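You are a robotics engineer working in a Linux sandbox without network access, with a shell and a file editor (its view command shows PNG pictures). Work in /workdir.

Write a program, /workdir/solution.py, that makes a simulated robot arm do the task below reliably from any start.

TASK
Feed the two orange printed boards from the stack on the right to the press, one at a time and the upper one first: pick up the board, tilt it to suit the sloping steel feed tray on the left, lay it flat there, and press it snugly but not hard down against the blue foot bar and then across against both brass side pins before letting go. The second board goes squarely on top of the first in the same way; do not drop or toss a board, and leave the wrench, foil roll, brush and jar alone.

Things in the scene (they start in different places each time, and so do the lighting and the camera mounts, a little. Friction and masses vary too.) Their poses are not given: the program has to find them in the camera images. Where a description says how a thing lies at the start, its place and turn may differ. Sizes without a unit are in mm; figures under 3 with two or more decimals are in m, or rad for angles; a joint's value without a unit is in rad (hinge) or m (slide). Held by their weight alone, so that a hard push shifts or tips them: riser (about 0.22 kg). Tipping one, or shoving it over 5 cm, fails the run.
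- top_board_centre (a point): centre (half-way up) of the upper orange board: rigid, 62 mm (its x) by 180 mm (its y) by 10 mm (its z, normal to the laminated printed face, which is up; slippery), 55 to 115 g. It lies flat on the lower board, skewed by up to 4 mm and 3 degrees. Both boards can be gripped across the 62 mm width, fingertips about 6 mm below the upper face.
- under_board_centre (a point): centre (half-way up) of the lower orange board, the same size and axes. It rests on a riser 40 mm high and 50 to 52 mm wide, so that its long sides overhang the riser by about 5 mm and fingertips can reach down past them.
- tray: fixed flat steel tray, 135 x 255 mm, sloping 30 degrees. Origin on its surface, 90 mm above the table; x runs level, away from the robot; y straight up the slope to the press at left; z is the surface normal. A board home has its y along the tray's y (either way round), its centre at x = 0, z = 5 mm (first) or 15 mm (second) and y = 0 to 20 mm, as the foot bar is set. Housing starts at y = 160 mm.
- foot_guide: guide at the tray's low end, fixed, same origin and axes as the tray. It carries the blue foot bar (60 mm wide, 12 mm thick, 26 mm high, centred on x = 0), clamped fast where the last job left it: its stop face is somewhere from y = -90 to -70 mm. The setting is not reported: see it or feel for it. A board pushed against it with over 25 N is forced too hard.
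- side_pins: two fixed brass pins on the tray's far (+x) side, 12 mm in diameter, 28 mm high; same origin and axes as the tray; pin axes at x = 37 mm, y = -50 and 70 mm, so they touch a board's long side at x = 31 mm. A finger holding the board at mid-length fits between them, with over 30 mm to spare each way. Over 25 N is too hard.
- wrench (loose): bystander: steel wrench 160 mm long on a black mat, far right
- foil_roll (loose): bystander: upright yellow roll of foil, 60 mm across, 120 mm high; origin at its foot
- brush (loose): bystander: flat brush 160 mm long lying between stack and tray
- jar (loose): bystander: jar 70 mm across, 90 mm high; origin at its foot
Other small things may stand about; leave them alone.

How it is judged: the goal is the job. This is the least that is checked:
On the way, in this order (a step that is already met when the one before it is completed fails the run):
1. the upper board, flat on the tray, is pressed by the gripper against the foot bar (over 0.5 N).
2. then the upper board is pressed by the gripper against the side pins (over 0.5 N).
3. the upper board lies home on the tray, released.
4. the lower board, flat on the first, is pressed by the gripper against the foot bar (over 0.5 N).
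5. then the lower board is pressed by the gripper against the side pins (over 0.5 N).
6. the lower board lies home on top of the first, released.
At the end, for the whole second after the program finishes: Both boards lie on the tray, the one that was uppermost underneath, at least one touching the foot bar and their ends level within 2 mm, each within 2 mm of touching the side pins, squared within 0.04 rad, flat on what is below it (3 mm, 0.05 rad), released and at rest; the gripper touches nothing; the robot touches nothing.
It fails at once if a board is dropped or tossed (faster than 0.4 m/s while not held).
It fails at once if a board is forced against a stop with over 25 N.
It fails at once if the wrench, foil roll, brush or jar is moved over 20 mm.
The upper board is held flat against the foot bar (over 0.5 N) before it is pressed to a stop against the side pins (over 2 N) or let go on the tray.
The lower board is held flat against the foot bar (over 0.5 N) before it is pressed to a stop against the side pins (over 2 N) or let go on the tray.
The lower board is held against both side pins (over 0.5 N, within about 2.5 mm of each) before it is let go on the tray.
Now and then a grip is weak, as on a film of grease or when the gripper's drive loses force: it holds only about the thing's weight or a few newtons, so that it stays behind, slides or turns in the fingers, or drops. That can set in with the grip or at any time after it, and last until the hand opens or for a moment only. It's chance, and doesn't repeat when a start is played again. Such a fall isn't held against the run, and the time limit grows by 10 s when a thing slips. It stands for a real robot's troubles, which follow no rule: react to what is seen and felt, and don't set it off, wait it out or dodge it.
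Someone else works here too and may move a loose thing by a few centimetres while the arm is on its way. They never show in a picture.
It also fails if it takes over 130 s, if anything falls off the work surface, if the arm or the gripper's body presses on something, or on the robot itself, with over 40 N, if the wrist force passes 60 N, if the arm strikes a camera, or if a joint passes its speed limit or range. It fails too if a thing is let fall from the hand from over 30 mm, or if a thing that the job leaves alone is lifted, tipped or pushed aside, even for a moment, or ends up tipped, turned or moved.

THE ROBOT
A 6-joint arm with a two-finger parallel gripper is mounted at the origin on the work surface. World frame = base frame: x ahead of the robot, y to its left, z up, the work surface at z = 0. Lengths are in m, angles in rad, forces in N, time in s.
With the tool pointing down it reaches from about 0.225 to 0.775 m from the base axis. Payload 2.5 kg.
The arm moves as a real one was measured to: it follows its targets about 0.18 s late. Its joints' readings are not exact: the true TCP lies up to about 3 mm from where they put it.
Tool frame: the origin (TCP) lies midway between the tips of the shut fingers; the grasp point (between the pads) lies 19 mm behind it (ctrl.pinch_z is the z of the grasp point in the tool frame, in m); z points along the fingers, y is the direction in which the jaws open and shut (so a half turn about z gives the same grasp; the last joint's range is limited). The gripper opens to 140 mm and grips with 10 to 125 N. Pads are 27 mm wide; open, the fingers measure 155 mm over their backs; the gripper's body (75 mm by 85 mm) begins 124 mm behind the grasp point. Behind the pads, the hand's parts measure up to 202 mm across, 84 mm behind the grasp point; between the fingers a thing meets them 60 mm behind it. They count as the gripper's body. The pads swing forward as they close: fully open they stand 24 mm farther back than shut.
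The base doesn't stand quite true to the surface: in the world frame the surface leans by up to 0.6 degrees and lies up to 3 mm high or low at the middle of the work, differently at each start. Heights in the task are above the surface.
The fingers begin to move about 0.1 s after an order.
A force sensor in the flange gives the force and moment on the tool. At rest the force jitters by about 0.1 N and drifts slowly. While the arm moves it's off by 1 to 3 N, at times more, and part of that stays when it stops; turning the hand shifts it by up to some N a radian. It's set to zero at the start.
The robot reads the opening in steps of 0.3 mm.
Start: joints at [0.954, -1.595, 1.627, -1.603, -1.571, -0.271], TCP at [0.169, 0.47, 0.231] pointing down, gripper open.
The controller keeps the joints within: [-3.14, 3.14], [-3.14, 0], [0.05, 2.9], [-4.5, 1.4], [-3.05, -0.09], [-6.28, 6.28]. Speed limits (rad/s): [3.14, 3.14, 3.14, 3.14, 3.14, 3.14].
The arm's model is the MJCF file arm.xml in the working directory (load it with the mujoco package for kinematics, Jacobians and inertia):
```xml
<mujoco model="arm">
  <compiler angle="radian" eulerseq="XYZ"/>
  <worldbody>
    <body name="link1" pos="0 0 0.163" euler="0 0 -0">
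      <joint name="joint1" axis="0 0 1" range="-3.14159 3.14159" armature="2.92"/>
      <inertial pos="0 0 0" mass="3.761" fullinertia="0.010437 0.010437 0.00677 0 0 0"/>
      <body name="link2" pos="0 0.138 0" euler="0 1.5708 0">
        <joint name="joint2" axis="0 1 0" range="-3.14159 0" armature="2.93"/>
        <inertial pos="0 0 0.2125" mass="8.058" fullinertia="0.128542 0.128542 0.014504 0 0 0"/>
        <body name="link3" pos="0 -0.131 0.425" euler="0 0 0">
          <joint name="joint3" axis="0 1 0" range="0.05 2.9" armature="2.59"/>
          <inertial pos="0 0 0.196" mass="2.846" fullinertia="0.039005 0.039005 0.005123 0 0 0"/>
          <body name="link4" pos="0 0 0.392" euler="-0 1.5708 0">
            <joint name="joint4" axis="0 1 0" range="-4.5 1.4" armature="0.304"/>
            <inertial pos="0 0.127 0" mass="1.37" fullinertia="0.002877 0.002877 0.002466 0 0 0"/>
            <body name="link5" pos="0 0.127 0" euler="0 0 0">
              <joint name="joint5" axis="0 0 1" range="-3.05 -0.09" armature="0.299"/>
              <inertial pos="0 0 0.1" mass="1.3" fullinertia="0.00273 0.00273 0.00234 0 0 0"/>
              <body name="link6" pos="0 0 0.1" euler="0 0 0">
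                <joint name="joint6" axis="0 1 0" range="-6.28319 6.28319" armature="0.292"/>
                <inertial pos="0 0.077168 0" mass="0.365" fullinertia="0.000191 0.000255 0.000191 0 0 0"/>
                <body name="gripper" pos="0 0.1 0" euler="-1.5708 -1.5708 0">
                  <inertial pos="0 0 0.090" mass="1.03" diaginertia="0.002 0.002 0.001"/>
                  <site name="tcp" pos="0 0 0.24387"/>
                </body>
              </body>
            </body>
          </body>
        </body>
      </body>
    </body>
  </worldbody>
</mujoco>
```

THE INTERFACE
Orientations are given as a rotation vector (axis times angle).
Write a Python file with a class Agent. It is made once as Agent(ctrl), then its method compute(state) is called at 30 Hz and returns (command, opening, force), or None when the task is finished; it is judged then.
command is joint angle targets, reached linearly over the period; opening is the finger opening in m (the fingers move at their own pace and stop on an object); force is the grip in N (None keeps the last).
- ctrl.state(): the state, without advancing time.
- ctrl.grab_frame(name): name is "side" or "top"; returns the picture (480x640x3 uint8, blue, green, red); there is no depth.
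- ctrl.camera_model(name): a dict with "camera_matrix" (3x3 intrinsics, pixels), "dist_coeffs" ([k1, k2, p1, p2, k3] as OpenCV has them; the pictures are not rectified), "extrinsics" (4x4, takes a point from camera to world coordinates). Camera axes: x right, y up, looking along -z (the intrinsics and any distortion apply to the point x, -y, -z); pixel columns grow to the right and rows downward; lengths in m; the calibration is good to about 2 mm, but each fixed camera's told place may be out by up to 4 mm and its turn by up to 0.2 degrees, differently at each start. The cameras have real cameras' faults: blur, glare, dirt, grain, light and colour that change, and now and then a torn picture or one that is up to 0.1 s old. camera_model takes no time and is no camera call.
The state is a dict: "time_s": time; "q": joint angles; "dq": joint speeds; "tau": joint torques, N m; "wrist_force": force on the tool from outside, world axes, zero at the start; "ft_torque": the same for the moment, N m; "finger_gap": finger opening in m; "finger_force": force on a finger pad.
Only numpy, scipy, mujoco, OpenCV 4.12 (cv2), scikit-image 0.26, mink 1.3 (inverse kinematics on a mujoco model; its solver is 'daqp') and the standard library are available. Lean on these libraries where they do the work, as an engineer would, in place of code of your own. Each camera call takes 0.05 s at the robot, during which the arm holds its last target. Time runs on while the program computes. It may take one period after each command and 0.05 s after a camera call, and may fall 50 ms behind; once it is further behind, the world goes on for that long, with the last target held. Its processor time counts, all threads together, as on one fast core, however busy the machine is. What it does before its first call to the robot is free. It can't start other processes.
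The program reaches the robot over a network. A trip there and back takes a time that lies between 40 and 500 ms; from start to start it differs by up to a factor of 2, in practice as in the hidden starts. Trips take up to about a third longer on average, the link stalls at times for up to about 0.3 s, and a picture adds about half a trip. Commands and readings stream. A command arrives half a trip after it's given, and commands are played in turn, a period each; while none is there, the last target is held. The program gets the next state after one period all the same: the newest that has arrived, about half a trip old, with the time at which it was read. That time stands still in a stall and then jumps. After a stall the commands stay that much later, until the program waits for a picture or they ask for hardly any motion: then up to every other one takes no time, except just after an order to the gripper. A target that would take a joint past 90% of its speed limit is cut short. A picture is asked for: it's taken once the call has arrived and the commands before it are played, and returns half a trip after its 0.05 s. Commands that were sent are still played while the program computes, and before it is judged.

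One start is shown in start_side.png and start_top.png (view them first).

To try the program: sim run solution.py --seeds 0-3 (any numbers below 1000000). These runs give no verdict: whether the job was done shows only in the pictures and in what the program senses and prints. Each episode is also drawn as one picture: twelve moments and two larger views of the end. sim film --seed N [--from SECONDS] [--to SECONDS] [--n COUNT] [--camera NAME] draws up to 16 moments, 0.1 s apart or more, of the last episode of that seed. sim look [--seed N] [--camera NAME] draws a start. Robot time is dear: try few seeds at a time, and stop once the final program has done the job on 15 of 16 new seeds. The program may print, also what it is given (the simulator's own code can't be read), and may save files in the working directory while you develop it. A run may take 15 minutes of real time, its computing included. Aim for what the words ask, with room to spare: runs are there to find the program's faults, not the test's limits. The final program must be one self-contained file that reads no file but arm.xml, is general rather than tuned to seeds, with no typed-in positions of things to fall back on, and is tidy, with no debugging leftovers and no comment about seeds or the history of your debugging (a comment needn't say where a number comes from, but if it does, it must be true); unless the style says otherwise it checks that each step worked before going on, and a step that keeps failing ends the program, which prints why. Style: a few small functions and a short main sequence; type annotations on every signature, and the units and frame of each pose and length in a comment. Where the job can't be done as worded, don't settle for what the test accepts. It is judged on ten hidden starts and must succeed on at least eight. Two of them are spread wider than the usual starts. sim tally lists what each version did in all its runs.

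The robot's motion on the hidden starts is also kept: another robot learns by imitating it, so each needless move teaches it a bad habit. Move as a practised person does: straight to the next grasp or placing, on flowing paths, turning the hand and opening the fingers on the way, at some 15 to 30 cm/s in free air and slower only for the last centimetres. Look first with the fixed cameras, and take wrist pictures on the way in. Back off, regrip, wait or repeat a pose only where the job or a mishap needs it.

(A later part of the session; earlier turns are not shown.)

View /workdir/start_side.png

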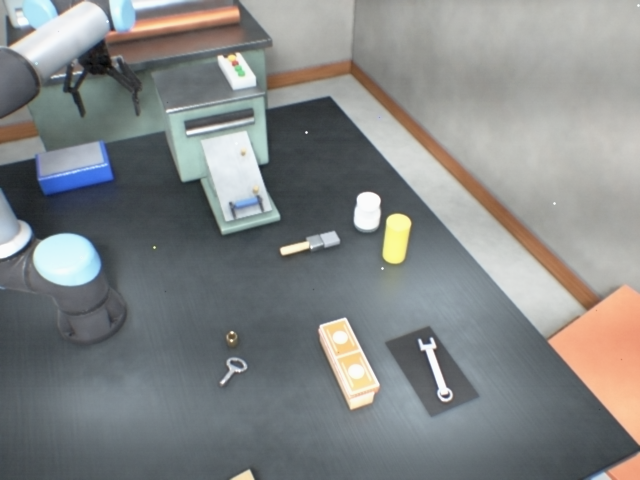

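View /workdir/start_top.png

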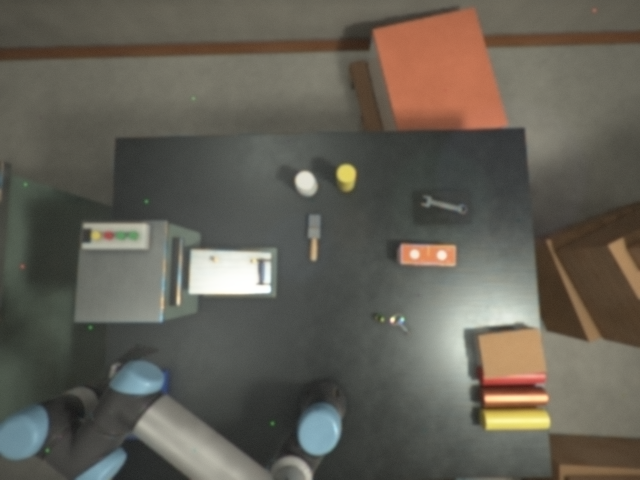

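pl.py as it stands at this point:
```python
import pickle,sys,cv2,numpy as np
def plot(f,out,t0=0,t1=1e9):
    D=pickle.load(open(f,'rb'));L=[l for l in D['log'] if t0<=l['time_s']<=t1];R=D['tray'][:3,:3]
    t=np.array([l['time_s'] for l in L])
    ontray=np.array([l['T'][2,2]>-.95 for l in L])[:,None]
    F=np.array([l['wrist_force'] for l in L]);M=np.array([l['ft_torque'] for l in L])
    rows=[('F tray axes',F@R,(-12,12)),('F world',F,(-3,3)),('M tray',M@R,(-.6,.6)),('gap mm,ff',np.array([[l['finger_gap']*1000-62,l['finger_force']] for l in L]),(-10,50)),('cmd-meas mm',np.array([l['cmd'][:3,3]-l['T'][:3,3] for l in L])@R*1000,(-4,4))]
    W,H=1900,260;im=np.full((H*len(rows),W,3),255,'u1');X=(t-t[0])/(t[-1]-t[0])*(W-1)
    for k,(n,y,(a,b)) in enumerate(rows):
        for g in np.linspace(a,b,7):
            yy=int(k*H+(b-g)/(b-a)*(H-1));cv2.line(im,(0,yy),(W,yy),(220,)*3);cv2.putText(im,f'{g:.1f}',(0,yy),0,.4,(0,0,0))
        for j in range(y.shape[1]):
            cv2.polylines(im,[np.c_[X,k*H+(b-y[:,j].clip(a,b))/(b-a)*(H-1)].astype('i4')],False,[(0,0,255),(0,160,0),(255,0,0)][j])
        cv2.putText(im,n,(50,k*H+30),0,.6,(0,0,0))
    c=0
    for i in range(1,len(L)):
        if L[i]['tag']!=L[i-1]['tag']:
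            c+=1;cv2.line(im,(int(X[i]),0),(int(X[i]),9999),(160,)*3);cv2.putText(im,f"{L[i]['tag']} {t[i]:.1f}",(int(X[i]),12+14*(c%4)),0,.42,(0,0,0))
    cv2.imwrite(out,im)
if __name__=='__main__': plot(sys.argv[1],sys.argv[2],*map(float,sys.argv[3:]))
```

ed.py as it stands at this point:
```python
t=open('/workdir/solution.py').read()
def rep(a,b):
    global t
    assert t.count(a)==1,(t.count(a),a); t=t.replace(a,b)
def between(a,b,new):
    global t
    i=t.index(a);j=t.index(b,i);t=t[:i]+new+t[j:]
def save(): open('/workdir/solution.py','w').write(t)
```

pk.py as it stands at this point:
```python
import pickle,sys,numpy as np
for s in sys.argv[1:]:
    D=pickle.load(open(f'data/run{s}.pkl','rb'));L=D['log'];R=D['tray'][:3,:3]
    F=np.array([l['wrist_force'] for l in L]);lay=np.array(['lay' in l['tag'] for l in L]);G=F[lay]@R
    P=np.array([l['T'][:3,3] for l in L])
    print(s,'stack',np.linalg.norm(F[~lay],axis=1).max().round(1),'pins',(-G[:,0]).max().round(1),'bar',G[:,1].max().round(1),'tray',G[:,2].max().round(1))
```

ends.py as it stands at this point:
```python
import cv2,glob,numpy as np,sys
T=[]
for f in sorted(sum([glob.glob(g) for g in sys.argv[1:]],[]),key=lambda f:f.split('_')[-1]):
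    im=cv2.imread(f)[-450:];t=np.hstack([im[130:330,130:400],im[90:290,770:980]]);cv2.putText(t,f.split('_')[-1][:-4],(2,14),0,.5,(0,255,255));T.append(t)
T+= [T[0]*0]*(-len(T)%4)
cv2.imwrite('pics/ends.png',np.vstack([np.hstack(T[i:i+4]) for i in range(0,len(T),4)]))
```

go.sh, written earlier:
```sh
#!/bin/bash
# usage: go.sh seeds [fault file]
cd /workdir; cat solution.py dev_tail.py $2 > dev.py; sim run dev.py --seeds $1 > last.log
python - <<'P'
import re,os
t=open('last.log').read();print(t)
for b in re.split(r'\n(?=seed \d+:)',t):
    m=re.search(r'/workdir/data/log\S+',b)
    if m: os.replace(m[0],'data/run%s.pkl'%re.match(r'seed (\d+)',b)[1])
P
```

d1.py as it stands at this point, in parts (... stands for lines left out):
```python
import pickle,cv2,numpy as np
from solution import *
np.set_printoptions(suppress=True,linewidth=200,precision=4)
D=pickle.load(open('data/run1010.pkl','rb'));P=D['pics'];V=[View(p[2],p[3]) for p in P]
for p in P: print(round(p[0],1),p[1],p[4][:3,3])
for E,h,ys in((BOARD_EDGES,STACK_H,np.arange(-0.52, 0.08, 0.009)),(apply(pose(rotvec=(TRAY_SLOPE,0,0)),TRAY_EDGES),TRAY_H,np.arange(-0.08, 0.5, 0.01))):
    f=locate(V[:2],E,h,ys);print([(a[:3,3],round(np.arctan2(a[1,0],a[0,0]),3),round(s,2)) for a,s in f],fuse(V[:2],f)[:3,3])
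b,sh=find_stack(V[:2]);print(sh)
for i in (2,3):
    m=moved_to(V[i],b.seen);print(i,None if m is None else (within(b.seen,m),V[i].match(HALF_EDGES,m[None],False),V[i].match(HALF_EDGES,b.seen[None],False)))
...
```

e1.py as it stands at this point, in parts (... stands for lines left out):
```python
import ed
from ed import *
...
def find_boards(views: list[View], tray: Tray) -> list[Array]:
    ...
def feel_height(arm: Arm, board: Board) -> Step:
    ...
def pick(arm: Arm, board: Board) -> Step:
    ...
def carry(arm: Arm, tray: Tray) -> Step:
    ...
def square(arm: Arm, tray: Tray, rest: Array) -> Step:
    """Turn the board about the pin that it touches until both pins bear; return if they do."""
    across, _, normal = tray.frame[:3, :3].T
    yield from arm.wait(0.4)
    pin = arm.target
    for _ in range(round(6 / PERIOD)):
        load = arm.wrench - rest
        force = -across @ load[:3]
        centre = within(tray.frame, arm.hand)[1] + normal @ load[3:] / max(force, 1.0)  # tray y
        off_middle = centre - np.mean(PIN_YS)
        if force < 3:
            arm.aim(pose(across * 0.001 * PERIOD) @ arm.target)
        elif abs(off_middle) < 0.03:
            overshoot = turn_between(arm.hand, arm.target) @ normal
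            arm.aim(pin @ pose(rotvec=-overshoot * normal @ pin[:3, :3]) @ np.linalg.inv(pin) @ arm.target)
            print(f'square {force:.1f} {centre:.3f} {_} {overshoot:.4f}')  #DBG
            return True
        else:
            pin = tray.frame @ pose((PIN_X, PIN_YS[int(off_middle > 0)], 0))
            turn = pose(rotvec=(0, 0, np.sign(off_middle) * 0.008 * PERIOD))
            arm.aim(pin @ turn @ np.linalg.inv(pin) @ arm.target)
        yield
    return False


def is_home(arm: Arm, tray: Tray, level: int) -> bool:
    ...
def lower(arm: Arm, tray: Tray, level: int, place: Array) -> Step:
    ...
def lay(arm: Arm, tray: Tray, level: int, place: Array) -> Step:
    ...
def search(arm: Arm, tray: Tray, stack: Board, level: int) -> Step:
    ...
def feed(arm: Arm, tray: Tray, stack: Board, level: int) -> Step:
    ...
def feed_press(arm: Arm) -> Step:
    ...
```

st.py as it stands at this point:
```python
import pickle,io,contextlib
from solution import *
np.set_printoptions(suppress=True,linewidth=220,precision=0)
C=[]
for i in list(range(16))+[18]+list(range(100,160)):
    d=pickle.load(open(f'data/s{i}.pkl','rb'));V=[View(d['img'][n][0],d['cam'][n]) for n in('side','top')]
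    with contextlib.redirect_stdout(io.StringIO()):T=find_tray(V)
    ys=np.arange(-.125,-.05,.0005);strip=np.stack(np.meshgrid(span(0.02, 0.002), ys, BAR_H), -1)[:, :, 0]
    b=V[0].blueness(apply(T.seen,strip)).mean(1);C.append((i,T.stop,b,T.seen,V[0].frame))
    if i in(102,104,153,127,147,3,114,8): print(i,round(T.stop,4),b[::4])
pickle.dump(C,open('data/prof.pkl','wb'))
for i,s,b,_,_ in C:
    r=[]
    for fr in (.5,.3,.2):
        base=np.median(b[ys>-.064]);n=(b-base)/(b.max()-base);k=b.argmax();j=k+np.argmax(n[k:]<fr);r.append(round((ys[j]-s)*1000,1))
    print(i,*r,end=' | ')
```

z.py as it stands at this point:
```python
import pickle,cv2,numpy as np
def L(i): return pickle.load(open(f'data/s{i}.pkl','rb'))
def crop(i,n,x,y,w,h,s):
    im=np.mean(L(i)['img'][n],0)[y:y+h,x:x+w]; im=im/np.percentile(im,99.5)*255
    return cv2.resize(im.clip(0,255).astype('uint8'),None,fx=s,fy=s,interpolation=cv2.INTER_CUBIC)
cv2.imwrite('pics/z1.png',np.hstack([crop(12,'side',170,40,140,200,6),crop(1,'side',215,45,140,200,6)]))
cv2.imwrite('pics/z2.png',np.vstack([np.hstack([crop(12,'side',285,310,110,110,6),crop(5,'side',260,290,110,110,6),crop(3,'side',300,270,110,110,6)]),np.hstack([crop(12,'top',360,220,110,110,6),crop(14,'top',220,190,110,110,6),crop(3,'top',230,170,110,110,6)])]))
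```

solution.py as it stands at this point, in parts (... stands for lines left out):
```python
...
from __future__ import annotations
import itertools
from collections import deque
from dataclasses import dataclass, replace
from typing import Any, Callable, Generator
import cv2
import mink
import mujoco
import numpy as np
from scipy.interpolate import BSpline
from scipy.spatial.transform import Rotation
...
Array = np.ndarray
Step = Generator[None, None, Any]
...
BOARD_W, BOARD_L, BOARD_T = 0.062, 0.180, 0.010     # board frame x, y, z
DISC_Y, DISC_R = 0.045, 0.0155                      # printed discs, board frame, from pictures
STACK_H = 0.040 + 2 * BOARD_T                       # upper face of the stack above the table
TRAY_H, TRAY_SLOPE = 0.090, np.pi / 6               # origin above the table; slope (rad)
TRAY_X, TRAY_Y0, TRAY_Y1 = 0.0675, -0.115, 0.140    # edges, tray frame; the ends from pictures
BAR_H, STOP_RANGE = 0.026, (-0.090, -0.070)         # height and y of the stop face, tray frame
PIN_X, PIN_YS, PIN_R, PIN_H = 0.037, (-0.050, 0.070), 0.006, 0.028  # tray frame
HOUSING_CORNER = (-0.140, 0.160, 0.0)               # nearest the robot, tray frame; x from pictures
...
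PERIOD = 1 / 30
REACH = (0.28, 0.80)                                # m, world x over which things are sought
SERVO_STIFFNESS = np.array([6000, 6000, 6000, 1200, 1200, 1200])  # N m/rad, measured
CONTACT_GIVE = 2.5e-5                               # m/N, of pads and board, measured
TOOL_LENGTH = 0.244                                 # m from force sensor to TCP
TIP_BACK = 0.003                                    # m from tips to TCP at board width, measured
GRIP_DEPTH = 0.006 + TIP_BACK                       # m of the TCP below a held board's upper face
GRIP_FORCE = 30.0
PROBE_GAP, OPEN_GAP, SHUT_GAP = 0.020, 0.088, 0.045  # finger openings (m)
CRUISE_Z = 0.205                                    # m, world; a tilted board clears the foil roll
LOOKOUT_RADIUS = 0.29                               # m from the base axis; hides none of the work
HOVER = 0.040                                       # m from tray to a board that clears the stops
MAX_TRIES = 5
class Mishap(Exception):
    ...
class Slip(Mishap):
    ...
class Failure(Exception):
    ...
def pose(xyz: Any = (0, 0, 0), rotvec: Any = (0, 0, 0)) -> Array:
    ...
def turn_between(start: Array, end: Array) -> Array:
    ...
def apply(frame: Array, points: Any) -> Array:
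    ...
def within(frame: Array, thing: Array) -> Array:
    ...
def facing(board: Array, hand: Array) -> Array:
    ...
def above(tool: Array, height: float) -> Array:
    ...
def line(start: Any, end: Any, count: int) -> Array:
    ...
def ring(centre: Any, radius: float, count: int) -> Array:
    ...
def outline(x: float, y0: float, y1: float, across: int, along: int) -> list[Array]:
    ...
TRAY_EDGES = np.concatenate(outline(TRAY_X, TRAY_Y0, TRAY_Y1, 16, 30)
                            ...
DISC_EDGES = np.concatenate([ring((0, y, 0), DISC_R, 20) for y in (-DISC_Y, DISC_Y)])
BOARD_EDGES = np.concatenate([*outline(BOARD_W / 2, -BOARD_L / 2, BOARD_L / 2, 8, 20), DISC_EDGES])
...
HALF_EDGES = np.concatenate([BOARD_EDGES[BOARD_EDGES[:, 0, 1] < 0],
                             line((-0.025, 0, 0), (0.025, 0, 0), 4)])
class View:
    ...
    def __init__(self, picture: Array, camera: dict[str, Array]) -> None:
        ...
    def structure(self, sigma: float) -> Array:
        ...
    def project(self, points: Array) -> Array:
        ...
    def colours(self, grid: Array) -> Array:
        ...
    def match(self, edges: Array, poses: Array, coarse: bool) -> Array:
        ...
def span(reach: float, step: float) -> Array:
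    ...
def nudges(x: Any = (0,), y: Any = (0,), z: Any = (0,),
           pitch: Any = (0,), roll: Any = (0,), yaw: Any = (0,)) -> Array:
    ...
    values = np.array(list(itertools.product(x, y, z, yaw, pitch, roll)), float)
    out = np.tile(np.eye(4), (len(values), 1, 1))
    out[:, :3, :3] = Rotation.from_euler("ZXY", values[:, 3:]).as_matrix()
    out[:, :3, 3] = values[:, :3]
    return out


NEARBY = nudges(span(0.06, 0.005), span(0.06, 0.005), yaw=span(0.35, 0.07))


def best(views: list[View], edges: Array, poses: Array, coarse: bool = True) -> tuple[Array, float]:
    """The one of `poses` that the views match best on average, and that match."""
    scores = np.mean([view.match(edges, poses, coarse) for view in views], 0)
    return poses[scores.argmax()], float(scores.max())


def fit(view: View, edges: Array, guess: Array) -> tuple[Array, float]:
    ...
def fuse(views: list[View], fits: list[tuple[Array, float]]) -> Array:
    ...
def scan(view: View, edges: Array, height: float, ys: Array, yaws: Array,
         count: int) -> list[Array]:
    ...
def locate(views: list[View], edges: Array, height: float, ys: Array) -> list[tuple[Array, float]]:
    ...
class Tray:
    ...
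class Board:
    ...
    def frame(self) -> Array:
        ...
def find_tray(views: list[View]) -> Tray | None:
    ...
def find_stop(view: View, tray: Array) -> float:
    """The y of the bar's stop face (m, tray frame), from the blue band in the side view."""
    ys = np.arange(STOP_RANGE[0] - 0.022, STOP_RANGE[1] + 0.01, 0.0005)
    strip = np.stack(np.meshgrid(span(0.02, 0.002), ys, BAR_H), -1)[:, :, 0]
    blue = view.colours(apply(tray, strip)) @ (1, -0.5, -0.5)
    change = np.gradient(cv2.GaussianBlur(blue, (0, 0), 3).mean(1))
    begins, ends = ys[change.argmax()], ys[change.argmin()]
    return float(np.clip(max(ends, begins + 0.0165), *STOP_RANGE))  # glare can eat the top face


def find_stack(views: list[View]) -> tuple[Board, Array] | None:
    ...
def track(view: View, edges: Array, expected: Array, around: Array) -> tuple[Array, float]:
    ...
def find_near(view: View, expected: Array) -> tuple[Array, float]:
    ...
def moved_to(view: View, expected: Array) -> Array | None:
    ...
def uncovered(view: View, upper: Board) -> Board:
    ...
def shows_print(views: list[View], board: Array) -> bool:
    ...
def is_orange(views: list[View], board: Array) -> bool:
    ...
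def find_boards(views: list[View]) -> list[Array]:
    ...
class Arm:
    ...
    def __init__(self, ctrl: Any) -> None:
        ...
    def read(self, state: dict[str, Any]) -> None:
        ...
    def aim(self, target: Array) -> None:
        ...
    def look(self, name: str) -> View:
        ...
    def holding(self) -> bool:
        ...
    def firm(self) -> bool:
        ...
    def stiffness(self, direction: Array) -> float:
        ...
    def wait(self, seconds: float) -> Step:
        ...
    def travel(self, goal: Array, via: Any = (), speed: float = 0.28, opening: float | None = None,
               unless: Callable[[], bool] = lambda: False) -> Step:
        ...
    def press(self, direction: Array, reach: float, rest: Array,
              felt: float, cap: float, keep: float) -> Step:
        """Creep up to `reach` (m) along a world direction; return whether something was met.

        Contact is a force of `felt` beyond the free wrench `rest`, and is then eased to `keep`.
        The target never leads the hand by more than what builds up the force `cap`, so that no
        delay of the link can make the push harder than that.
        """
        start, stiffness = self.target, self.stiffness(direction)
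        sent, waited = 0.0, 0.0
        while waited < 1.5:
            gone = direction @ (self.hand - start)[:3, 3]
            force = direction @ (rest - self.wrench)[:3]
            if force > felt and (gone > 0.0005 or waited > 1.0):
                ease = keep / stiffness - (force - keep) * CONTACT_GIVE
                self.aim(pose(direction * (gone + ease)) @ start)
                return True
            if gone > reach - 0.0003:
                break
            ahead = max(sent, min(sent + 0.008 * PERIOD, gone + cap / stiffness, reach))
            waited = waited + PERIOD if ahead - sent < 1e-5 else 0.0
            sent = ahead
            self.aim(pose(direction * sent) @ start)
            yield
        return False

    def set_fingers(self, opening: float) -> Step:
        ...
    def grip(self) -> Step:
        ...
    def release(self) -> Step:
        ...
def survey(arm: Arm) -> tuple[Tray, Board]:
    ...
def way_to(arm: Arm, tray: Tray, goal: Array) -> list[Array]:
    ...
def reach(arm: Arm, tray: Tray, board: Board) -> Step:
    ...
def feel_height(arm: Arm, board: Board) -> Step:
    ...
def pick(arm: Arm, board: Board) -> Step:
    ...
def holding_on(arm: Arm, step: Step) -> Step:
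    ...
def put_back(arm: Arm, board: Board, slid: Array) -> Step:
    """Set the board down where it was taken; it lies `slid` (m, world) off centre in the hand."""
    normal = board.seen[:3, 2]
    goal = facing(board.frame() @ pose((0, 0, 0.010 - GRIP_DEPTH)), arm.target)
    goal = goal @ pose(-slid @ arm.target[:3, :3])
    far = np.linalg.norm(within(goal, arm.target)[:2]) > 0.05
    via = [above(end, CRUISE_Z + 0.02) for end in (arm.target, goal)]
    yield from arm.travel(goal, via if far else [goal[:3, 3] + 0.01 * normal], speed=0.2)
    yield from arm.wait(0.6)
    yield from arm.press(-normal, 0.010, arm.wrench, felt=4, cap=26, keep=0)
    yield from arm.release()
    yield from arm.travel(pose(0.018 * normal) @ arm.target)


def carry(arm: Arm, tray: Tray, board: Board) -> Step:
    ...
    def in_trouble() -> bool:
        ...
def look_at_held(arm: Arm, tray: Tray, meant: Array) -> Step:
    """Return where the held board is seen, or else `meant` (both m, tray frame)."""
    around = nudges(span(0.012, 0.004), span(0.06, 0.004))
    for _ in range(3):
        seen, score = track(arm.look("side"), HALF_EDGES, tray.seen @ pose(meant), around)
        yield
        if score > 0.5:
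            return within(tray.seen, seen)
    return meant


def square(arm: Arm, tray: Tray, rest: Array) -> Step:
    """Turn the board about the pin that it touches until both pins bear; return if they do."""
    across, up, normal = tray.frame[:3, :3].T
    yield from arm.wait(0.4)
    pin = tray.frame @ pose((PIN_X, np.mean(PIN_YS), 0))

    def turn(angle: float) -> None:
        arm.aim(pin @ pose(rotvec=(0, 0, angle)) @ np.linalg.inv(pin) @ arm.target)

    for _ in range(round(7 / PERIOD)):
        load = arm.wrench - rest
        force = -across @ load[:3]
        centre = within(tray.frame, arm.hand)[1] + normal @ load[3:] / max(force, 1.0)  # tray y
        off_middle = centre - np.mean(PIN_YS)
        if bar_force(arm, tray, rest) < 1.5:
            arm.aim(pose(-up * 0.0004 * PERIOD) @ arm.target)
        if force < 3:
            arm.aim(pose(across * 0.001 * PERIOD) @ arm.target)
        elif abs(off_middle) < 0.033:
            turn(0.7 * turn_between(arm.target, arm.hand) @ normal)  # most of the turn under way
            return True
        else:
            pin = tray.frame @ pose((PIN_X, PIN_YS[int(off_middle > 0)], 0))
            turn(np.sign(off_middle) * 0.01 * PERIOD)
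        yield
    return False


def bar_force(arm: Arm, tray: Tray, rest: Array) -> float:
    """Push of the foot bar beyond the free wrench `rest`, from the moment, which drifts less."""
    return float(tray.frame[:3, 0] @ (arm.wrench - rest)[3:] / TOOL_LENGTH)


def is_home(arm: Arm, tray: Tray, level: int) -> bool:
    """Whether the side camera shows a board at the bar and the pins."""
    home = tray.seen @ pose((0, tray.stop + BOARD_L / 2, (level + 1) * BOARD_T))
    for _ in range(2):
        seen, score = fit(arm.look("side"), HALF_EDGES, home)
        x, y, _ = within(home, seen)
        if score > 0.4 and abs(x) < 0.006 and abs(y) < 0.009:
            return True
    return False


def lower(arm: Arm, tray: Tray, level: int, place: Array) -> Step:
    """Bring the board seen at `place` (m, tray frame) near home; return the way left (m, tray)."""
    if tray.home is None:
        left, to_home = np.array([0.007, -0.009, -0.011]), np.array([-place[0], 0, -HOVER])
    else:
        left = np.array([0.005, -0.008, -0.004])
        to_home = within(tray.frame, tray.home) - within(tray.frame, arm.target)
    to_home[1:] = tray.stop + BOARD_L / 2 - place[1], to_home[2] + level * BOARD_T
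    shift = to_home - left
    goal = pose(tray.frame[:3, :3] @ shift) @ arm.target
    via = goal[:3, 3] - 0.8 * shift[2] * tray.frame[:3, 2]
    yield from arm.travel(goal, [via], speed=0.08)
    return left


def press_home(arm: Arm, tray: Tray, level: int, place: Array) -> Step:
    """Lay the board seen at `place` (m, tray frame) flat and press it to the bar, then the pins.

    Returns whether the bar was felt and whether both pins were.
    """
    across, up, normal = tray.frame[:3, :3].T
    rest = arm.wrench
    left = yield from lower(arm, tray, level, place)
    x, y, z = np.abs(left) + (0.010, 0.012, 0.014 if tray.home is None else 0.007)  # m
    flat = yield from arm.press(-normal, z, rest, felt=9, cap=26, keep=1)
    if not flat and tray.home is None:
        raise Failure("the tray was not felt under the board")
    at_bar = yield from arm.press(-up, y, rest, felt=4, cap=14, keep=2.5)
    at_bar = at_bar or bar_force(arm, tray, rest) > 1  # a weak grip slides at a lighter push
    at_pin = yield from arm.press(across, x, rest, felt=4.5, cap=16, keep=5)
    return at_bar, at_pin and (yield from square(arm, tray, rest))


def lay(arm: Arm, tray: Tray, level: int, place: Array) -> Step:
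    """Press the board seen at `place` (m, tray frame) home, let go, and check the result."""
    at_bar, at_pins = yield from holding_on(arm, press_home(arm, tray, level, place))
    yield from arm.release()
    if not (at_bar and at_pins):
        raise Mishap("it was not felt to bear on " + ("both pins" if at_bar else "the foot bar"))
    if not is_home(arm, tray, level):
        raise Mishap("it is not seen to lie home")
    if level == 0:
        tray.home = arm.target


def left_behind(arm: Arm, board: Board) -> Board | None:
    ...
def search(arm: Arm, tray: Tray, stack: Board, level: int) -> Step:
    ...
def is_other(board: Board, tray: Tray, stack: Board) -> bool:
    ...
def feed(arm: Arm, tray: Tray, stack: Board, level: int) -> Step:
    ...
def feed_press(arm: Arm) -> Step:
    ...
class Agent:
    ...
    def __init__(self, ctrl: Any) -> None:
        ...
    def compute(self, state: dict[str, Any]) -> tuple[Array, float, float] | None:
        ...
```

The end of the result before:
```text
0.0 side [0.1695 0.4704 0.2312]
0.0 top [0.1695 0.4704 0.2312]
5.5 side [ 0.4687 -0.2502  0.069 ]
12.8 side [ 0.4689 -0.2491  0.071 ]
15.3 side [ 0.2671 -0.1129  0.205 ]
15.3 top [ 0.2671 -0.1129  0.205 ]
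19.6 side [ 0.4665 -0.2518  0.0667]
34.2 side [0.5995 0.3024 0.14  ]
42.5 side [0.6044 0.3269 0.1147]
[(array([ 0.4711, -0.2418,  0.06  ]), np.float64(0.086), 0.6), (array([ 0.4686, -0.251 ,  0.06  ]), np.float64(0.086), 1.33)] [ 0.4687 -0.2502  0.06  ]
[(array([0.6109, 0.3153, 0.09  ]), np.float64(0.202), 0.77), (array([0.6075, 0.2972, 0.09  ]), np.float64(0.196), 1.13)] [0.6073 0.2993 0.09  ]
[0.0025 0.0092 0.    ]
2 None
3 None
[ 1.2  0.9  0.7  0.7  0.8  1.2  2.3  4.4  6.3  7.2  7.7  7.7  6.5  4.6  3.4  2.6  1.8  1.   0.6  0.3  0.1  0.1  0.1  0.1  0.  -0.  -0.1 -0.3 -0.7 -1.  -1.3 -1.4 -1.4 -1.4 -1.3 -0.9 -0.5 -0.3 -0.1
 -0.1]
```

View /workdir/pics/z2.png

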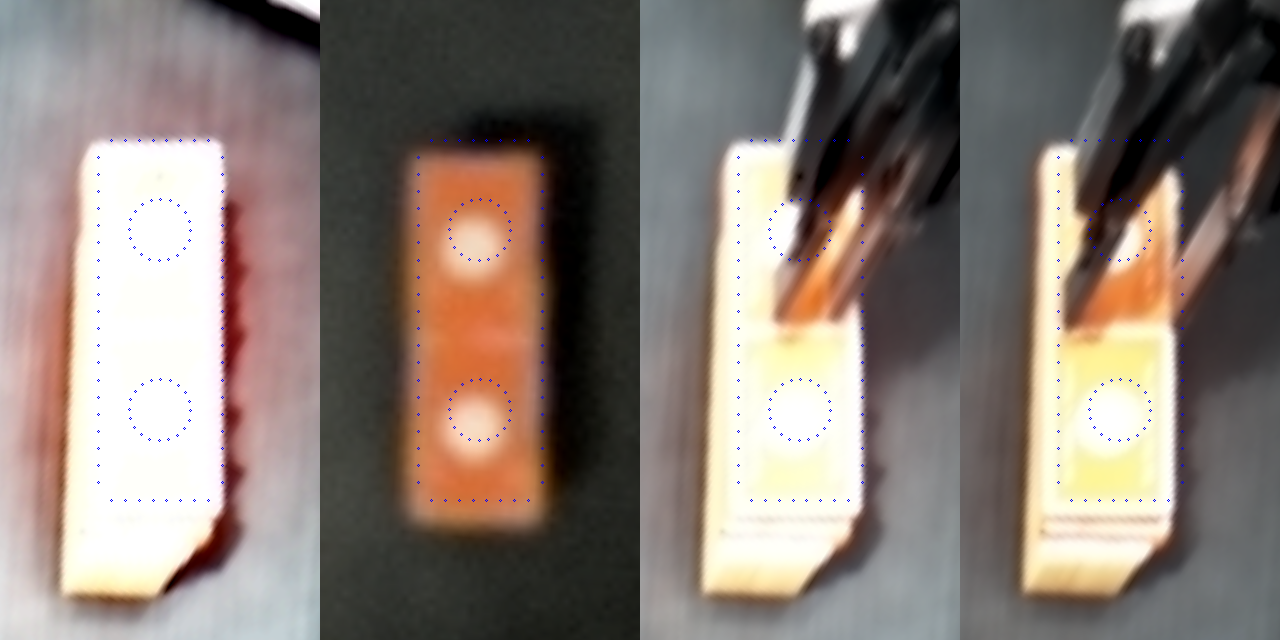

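```bash
cd /workdir; python pl.py data/run1010.pkl pics/p0.png 30 46; python - <<'E'
import pickle,numpy as np
from solution import *
np.set_printoptions(suppress=True,linewidth=200,precision=4)
D=pickle.load(open('data/run1010.pkl','rb'));o=D['obj']
for l in D['log'][::8]:
    if l['time_s']>33.5: print(round(l['time_s'],1),l['tag'],within(o['frame'],l['T'])*1000,(l['wrist_force']@o['frame'][:3,:3]).round(1),round(l['ft_torque']@o['frame'][:3,0]/.244,1))
p=D['pics'][-2];v=View(p[2],p[3]);m=o['seen']@pose((-.007,.029,.05));s,sc=track(v,HALF_EDGES,m,nudges(span(0.012, 0.004), span(0.06, 0.004)));print(within(m,s),sc)
E
```

View /workdir/pics/p0.png

```text
33.7 feed.carr.trav [-60.4968 -64.8411 161.568 ] [ 0.9  0.  -0.8] -3.6
34.0 feed.carr.trav [-31.9918 -15.655  118.8767] [ 0.9 -0.1 -2.4] -4.1
34.2 feed.carr.hold [-14.9082  14.4296  81.1473] [ 0.4  0.9 -1.4] -4.1
35.4 feed.lay.hold [-7.039  28.9445 40.94  ] [ 0.9  0.4 -1.4] -4.4
35.7 feed.lay.hold [-6.9959 28.9712 40.9229] [ 0.9 -0.  -1.5] -4.5
36.0 feed.lay.hold [-1.7535 33.4486 34.8399] [ 1.4 -0.4 -0.4] -4.4
36.2 feed.lay.hold [ 1.8786 37.1957 17.6628] [-6.2  0.3  0.3] -4.7
36.5 feed.lay.hold [ 2.0663 37.6561 11.9445] [-8.6 -0.1  1.5] -4.8
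36.8 feed.lay.hold [ 2.0818 37.6959 11.5916] [-9.1 -0.2  1.7] -4.9
37.0 feed.lay.hold [ 2.1038 37.7318 10.9666] [-9.5 -0.1  1.6] -4.6
37.3 feed.lay.hold [ 2.0892 37.7622  9.6699] [-9.3  0.2  1.5] -4.2
37.6 feed.lay.hold [ 2.1173 37.7618  9.2222] [-9.4 -0.2  1.4] -4.2
37.8 feed.lay.hold [ 2.1021 37.7825  8.0045] [-8.9 -0.   1.4] -4.0
38.1 feed.lay.hold [ 2.1379 37.7958  7.4774] [-10.8   0.1   4.6] -4.2
38.4 feed.lay.hold [ 2.2838 37.7989  7.2329] [-16.5   0.3  15.1] -4.4
38.6 feed.lay.hold [ 2.3992 37.8007  7.0518] [-20.7   0.3  23.3] -4.7
38.9 feed.lay.hold [ 2.2756 37.5421  7.3588] [-13.4   3.2   7.3] -0.3
39.2 feed.lay.hold [ 2.2303 36.4635  7.4201] [-11.2   5.5   4.6] 2.5
39.4 feed.lay.hold [ 2.2094 36.0623  7.4055] [-10.9   5.4   4.6] 2.3
39.7 feed.lay.hold [ 2.2681 36.3288  7.3634] [-13.2  -0.9   6.2] -6.4
40.0 feed.lay.hold [ 2.3015 36.4177  7.3877] [-13.6  -2.    6.7] -7.6
40.2 feed.lay.hold [ 2.3041 36.4192  7.3907] [-13.5  -2.3   6.7] -7.7
40.5 feed.lay.hold [ 2.3081 36.4144  7.3758] [-14.3  -2.1   6.8] -7.7
40.8 feed.lay.hold [ 2.308  36.3942  7.3778] [-14.2  -2.2   7. ] -7.8
41.0 feed.lay.hold [ 2.3174 36.399   7.3818] [-14.5  -2.    6.8] -7.7
41.3 feed.lay.hold [ 2.1653 36.388   7.4135] [-10.   -1.8   4.4] -7.9
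41.6 feed.lay.hold [ 1.9301 36.4258  7.4229] [-5.1 -2.   2. ] -7.8
41.8 feed.lay.hold [ 1.9509 36.3966  7.441 ] [-5.  -1.3  2.2] -7.0
42.1 feed.lay.hold [ 1.9978 36.3333  7.4243] [-5.4 -0.9  2.4] -6.2
42.4 feed.lay.rele.set_ [ 2.0321 36.2825  7.4339] [-6.3  0.5  2.7] -4.6
[-0.0101 -0.0089 -0.    ] 0.9583742618560791
```

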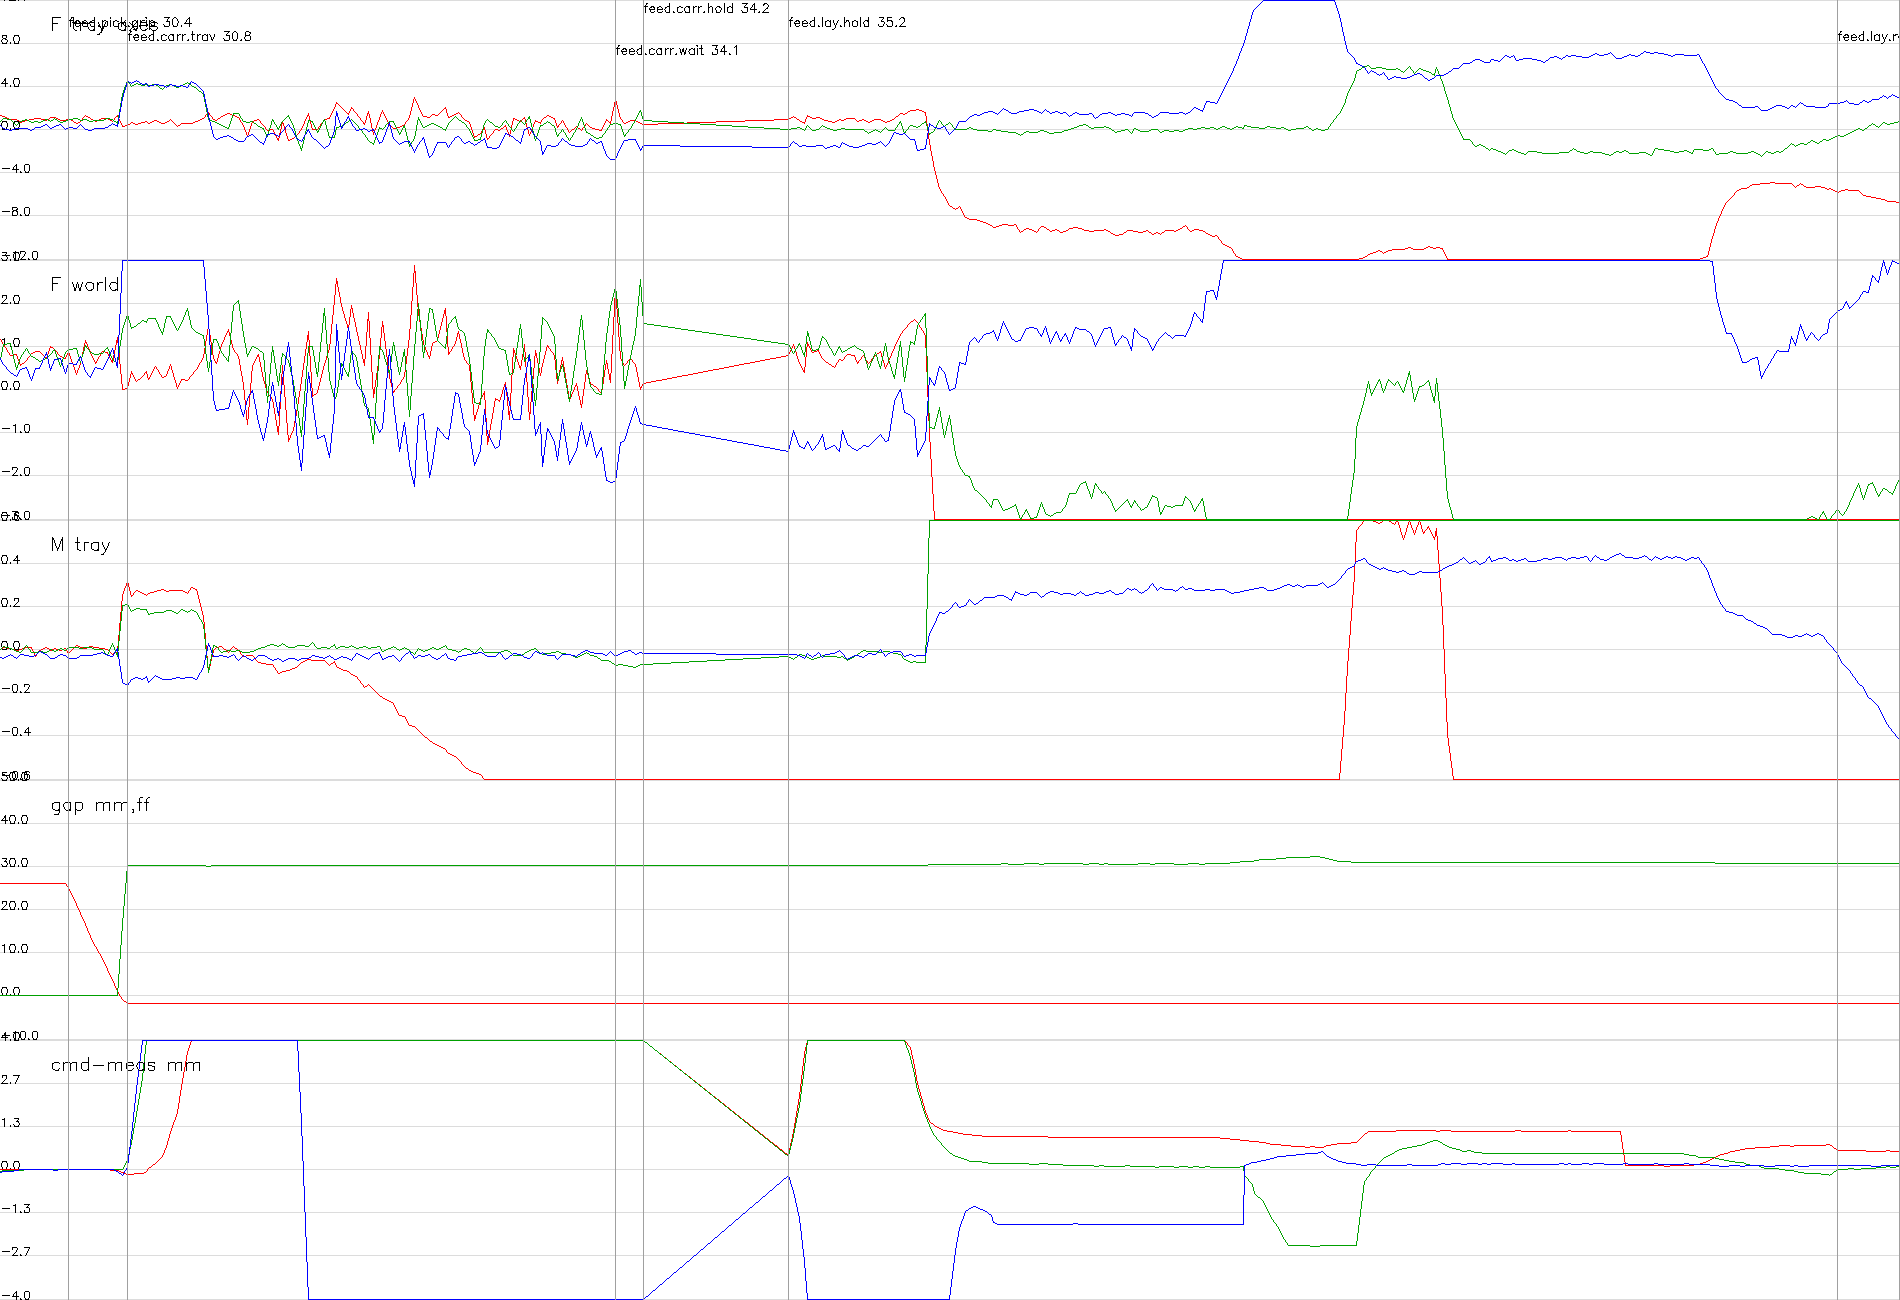

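```bash
cd /workdir; cat > e11.py <<'E'
from ed import *
between("    ys = np.arange(STOP_RANGE[0] - 0.022","    return float(np.clip(max(ends",'''    ys = np.arange(STOP_RANGE[0] - 0.032, STOP_RANGE[1] + 0.01, 0.0005)
    strip = np.stack(np.meshgrid(span(0.02, 0.002), ys, BAR_H), -1)[:, :, 0]
    colours = cv2.GaussianBlur(view.colours(apply(tray, strip)), (0, 0), 3)
    blue = colours.mean(1) @ (1, -0.5, -0.5)
    change, peak = np.gradient(blue), np.where(ys > STOP_RANGE[0] - 0.022, blue, -np.inf).argmax()
    begins, ends = ys[change[:peak].argmax()], ys[peak + change[peak:].argmin()]
''')
rep('''        start, stiffness = self.target, self.stiffness(direction)
        sent, waited''','''        start, stiffness = self.target, self.stiffness(direction)
        lead = cap * (1 / stiffness + CONTACT_GIVE)
        sent, waited''')
rep("gone + cap / stiffness","gone + lead")
import ed
ed.t=ed.t.replace("cap=32","cap=26").replace("felt=4, cap=26, keep=0)\n    yield from arm.release","felt=4, cap=20, keep=0)\n    yield from arm.release")
between("def is_home(","def lower(",'''def is_astray(arm: Arm, tray: Tray, level: int) -> bool:
    """Whether the side camera clearly shows the board that was let go away from its home."""
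    home = tray.seen @ pose((0, tray.stop + BOARD_L / 2, (level + 1) * BOARD_T))
    seen, score = track(arm.look("side"), HALF_EDGES, home, SLIDES)
    x, y, _ = np.abs(within(home, seen))
    return score > 0.7 and (x > 0.008 or y > 0.012)


''')
rep('''    if not is_home(arm, tray, level):
        raise Mishap("it is not seen to lie home")''','''    if is_astray(arm, tray, level):
        raise Mishap("it did not stay home when let go")''')
rep('''    around = nudges(span(0.012, 0.004), span(0.06, 0.004))
''','')
rep("tray.seen @ pose(meant), around)","tray.seen @ pose(meant), SLIDES)")
rep("yaw=span(0.35, 0.07))\n","yaw=span(0.35, 0.07))\nSLIDES = nudges(span(0.012, 0.004), span(0.06, 0.004))\n")
rep('''"""Return where the held board is seen, or else `meant` (both m, tray frame)."""''','''"""Return where the held board is seen, or else `meant` (both m, tray frame).

    It cannot slide across the jaws, so in x the picture is only a second opinion, and may bring
    it just a little closer to the pins.
    """''')
rep('''            return within(tray.seen, seen)
    return meant''','''            x, y, _ = within(tray.seen, seen) - meant
            return meant + (max(0.6 * x, -0.004), y, 0)
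    return meant''')
between("    flat = yield from arm.press(-normal, z","    return at_bar, at_pin",'''    flat = yield from arm.press(-normal, z, rest, felt=9, cap=21, keep=1)
    if not flat and tray.home is None:
        raise Failure("the tray was not felt under the board")
    at_bar = yield from press_to_bar(arm, tray, y, rest)
    at_pin = yield from arm.press(across, x, rest, felt=4.5, cap=14, keep=5)
''')
rep("    across, up, normal = tray.frame[:3, :3].T\n    rest = arm.wrench","    across, _, normal = tray.frame[:3, :3].T\n    rest = arm.wrench")
rep("def press_home(",'''def press_to_bar(arm: Arm, tray: Tray, reach: float, rest: Array) -> Step:
    """Slide the board down the slope, `reach` (m) at a go; return whether the bar was felt."""
    across, up, _ = tray.frame[:3, :3].T
    for _ in range(3):
        room = within(tray.frame, arm.target)[1] - PIN_YS[0] - 0.021  # m from finger to lower pin
        met = yield from arm.press(-up, min(reach, room), rest, felt=4, cap=12, keep=2.5)
        if across @ (rest - arm.wrench)[:3] > 6:  # it rubs on a pin, which can feel like the bar
            yield from arm.travel(pose(-0.004 * across) @ arm.target)
            yield from arm.wait(0.6)
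        elif met or bar_force(arm, tray, rest) > 1:  # a weak grip slides at a lighter push
            return True
    return False


def press_home(''')
save()
E
python e11.py; awk 'length>100{print FNR": "length}' solution.py; grep -n "cap=" solution.py
cat > st2.py <<'E'
import pickle,solution as S,solution_v1 as O
from solution import *
out=[]
for i,_,_,seen,_ in pickle.load(open('data/prof.pkl','rb')):
    d=pickle.load(open(f'data/s{i}.pkl','rb'));v=View(d['img']['side'][0],d['cam']['side'])
    a,b=S.find_stop(v,seen),O.find_stop(v,seen)
    if abs(a-b)>.0011: out.append((i,round(a,4),round(b,4)))
print('changed',out)
D=pickle.load(open('data/run1010.pkl','rb'));p=D['pics'][0];print(S.find_stop(View(p[2],p[3]),D['obj']['seen']))
E
python st2.py
cat > f_dbg.py <<'E'

_pr=Arm.press
def press(self,d,reach,rest,**k):
    p=self.target[:3,3].copy();t=self.state['time_s'];r=yield from _pr(self,d,reach,rest,**k)
    print(f"  press felt={k['felt']} {r} {1000*d@(self.target[:3,3]-p):.1f}mm {self.state['time_s']-t:.1f}s");return r
Arm.press=press
E
./go.sh 1007,1010 f_dbg.py; python pk.py 1007 1010
```

```text
544:    if not (yield from arm.press(-normal, 0.022, arm.wrench, felt=3, cap=26, keep=0)):
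560:        if (yield from arm.press(-normal, depth, arm.wrench, felt=4, cap=26, keep=0)):
591:    yield from arm.press(-normal, 0.010, arm.wrench, felt=4, cap=20, keep=0)
703:        met = yield from arm.press(-up, min(reach, room), rest, felt=4, cap=12, keep=2.5)
721:    flat = yield from arm.press(-normal, z, rest, felt=9, cap=21, keep=1)
725:    at_pin = yield from arm.press(across, x, rest, felt=4.5, cap=14, keep=5)
changed []
-0.09
seed 1007: ran (62.36 s, 1.01 s of it while the program computed)
  peaks (forces smoothed over 0.04 s; joint_speed as a share of its limit): {'wrist_N': 22.4, 'joint_speed': 0.31}
  printed:
      press felt=3 True 9.9mm 3.3s
      press felt=9 True 15.6mm 11.0s
      press felt=4 True 8.8mm 3.6s
      press felt=4.5 True 9.1mm 5.9s
      press felt=9 True 3.9mm 3.8s
      press felt=4 True 9.0mm 3.7s
      press felt=4.5 True 4.9mm 3.4s
    Both boards are home.
    /workdir/data/log9185_21028.pkl
seed 1010: ran (53.48 s, 0.99 s of it while the program computed)
  peaks (forces smoothed over 0.04 s; joint_speed as a share of its limit): {'wrist_N': 23.14, 'joint_speed': 0.3}
  printed:
      press felt=3 True 8.3mm 3.3s
      press felt=9 True 5.0mm 3.0s
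      press felt=4 True 18.9mm 5.9s
      press felt=4.5 True 5.3mm 2.8s
      press felt=9 True 4.0mm 2.6s
      press felt=4 True 17.2mm 5.4s
      press felt=4.5 True 4.9mm 2.6s
    Both boards are home.
    /workdir/data/log9187_21017.pkl
seed 1007 drawn, picture: /workdir/pics/film_133_1007.png
seed 1010 drawn, picture: /workdir/pics/film_133_1010.png
2 run

1007 stack 23.0 pins 13.6 bar 11.8 tray 19.4
1010 stack 25.0 pins 11.7 bar 12.4 tray 18.7
```

```bash
cd /workdir; grep -n "DBG\|print(" solution.py; sim run solution.py --seeds 2000-2007 | grep -v "drawn\|printed:"; sim run solution.py --seeds 2008-2015 | grep -v "drawn\|printed:"; python ends.py 'pics/film_*_20[01][0-9].png'; sim tally | tail -8
```

View /workdir/pics/ends.png

```text
324:def shows_print(views: list[View], board: Array) -> bool:
746:    if x < 0.01 and y < 0.004 and shows_print([view], seen):
760:                 if shows_print(views, seen)  # or else it lies face down, or is the bare riser
763:        if score > 0.6 and shows_print(views, on_tray):
768:            if not shows_print(views, board.seen):
769:                print(f"Board {level + 1} seems to lie face down, and will be fed that way up.")
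799:            print(f"Board {level + 1}: {mishap}.")
827:            print("Both boards are home.")
830:            print(f"Stopped: {failure}.")
seed 2000: ran (44.94 s, 0.78 s of it while the program computed)
  peaks (forces smoothed over 0.04 s; joint_speed as a share of its limit): {'wrist_N': 22.16, 'joint_speed': 0.3}
    Both boards are home.
seed 2001: ran (47.03 s, 1.09 s of it while the program computed)
  peaks (forces smoothed over 0.04 s; joint_speed as a share of its limit): {'wrist_N': 21.01, 'joint_speed': 0.33}
    Both boards are home.
seed 2002: ran (46.29 s, 1.07 s of it while the program computed)
  peaks (forces smoothed over 0.04 s; joint_speed as a share of its limit): {'wrist_N': 22.04, 'joint_speed': 0.25}
    Both boards are home.
seed 2003: ran (68.3 s, 1.09 s of it while the program computed)
  peaks (forces smoothed over 0.04 s; joint_speed as a share of its limit): {'wrist_N': 23.05, 'joint_speed': 0.29}
    Board 2: the grip went weak, so it was put back.
    Both boards are home.
seed 2004: ran (50.53 s, 0.85 s of it while the program computed)
  peaks (forces smoothed over 0.04 s; joint_speed as a share of its limit): {'wrist_N': 22.81, 'joint_speed': 0.38}
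    Both boards are home.
seed 2005: ran (49.22 s, 1.0 s of it while the program computed)
  peaks (forces smoothed over 0.04 s; joint_speed as a share of its limit): {'wrist_N': 24.91, 'joint_speed': 0.36}
    Both boards are home.
seed 2006: ran (74.98 s, 2.03 s of it while the program computed)
  peaks (forces smoothed over 0.04 s; joint_speed as a share of its limit): {'wrist_N': 23.82, 'joint_speed': 0.27}
    Board 2: it slipped out of the fingers.
    Both boards are home.
seed 2007: ran (51.71 s, 0.88 s of it while the program computed)
  peaks (forces smoothed over 0.04 s; joint_speed as a share of its limit): {'wrist_N': 22.92, 'joint_speed': 0.33}
    Both boards are home.
8 run
seed 2008: ran (53.1 s, 0.77 s of it while the program computed)
  peaks (forces smoothed over 0.04 s; joint_speed as a share of its limit): {'wrist_N': 23.72, 'joint_speed': 0.33}
    Both boards are home.
seed 2009: ran (46.51 s, 0.75 s of it while the program computed)
  peaks (forces smoothed over 0.04 s; joint_speed as a share of its limit): {'wrist_N': 25.51, 'joint_speed': 0.31}
    Both boards are home.
seed 2010: ran (50.59 s, 0.86 s of it while the program computed)
  peaks (forces smoothed over 0.04 s; joint_speed as a share of its limit): {'wrist_N': 18.1, 'joint_speed': 0.31}
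    Both boards are home.
seed 2011: ran (59.14 s, 0.92 s of it while the program computed)
  peaks (forces smoothed over 0.04 s; joint_speed as a share of its limit): {'wrist_N': 22.32, 'joint_speed': 0.3}
    Both boards are home.
seed 2012: ran (71.28 s, 2.04 s of it while the program computed)
  peaks (forces smoothed over 0.04 s; joint_speed as a share of its limit): {'wrist_N': 21.75, 'joint_speed': 0.29}
    Board 2: it slipped out of the fingers.
    Both boards are home.
seed 2013: ran (53.68 s, 0.89 s of it while the program computed)
  peaks (forces smoothed over 0.04 s; joint_speed as a share of its limit): {'wrist_N': 22.2, 'joint_speed': 0.36}
    Both boards are home.
seed 2014: ran (53.21 s, 0.86 s of it while the program computed)
  peaks (forces smoothed over 0.04 s; joint_speed as a share of its limit): {'wrist_N': 23.21, 'joint_speed': 0.28}
    Both boards are home.
seed 2015: ran (55.46 s, 0.86 s of it while the program computed)
  peaks (forces smoothed over 0.04 s; joint_speed as a share of its limit): {'wrist_N': 21.99, 'joint_speed': 0.34}
    Both boards are home.
8 run
version 11, dev.py: 2 runs, on seeds 22,138; peak wrist force 22 N, highest fall 0 mm, largest shift of a thing to be left alone 0 mm
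version 12, dev.py: 6 runs, on seeds 18,104,114,153,156,158; peak wrist force 25 N, highest fall 0 mm, largest shift of a thing to be left alone 1 mm
version 13, dev.py: 2 runs, on seeds 23-24; peak wrist force 22 N, highest fall 0 mm, largest shift of a thing to be left alone 1 mm
version 14, solution.py: 16 runs, on seeds 1000-1015; peak wrist force 32 N, highest fall 2 mm, largest shift of a thing to be left alone 1 mm
version 15, dev.py: 1 runs, on seeds 1010; peak wrist force 32 N, highest fall 2 mm, largest shift of a thing to be left alone 0 mm
version 16, dev.py: 1 runs, on seeds 1010; peak wrist force 33 N, highest fall 2 mm, largest shift of a thing to be left alone 0 mm
version 17, dev.py: 2 runs, on seeds 1007,1010; peak wrist force 23 N, highest fall 0 mm, largest shift of a thing to be left alone 0 mm
version 18, solution.py as it stands: 16 runs, on seeds 2000-2015; peak wrist force 26 N, highest fall 0 mm, largest shift of a thing to be left alone 2 mm
```

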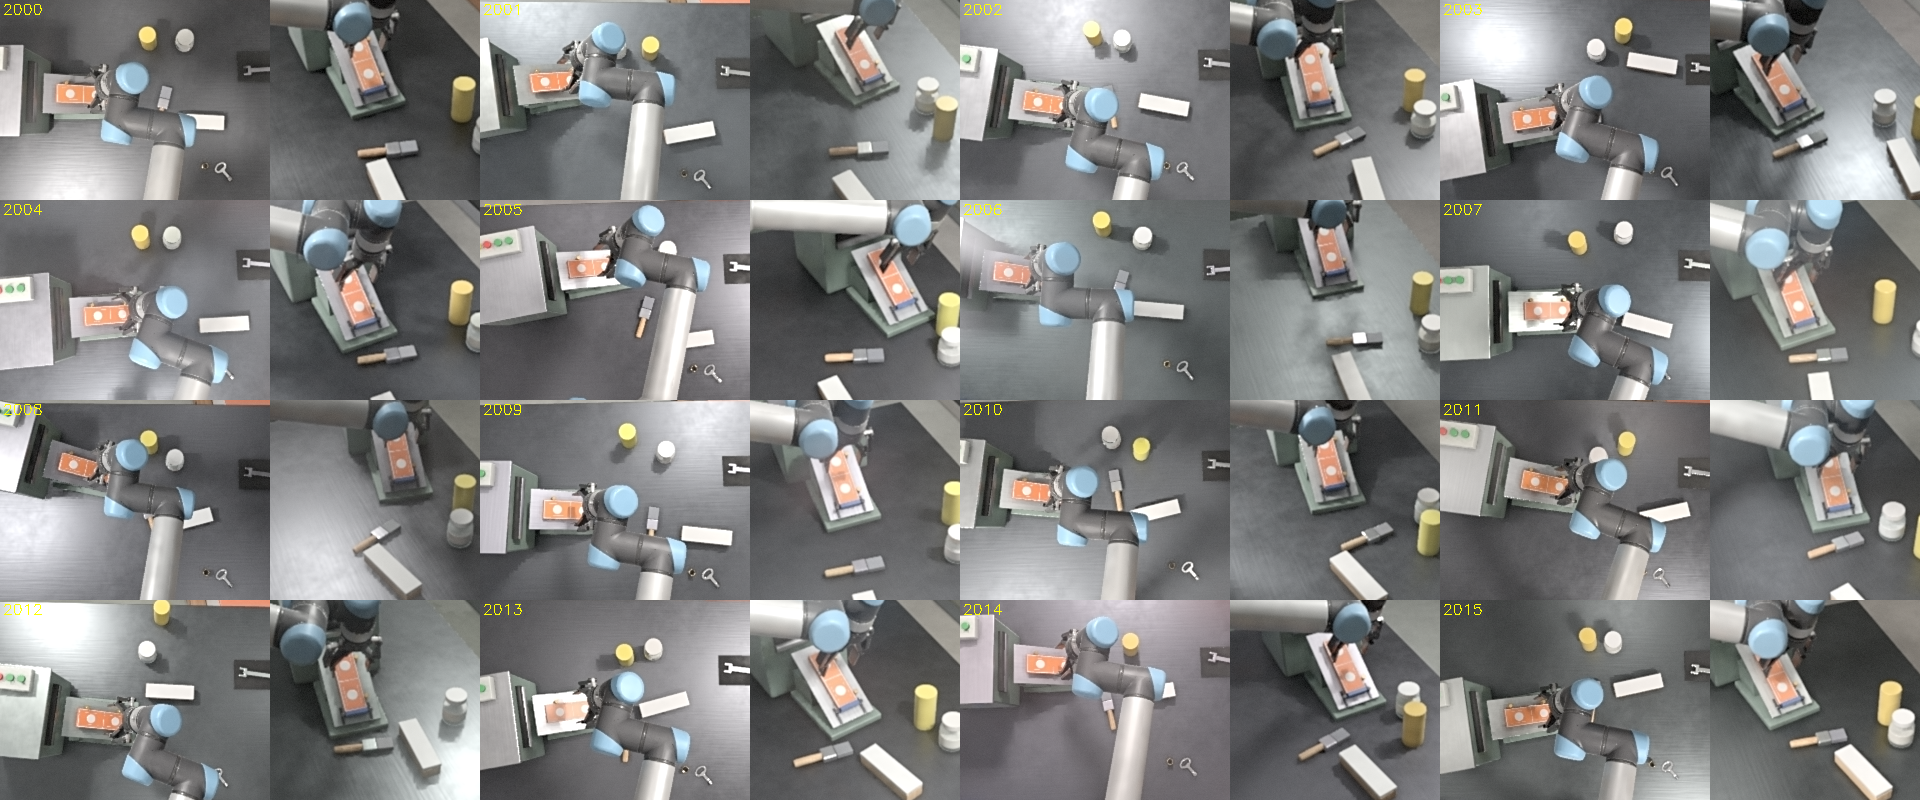

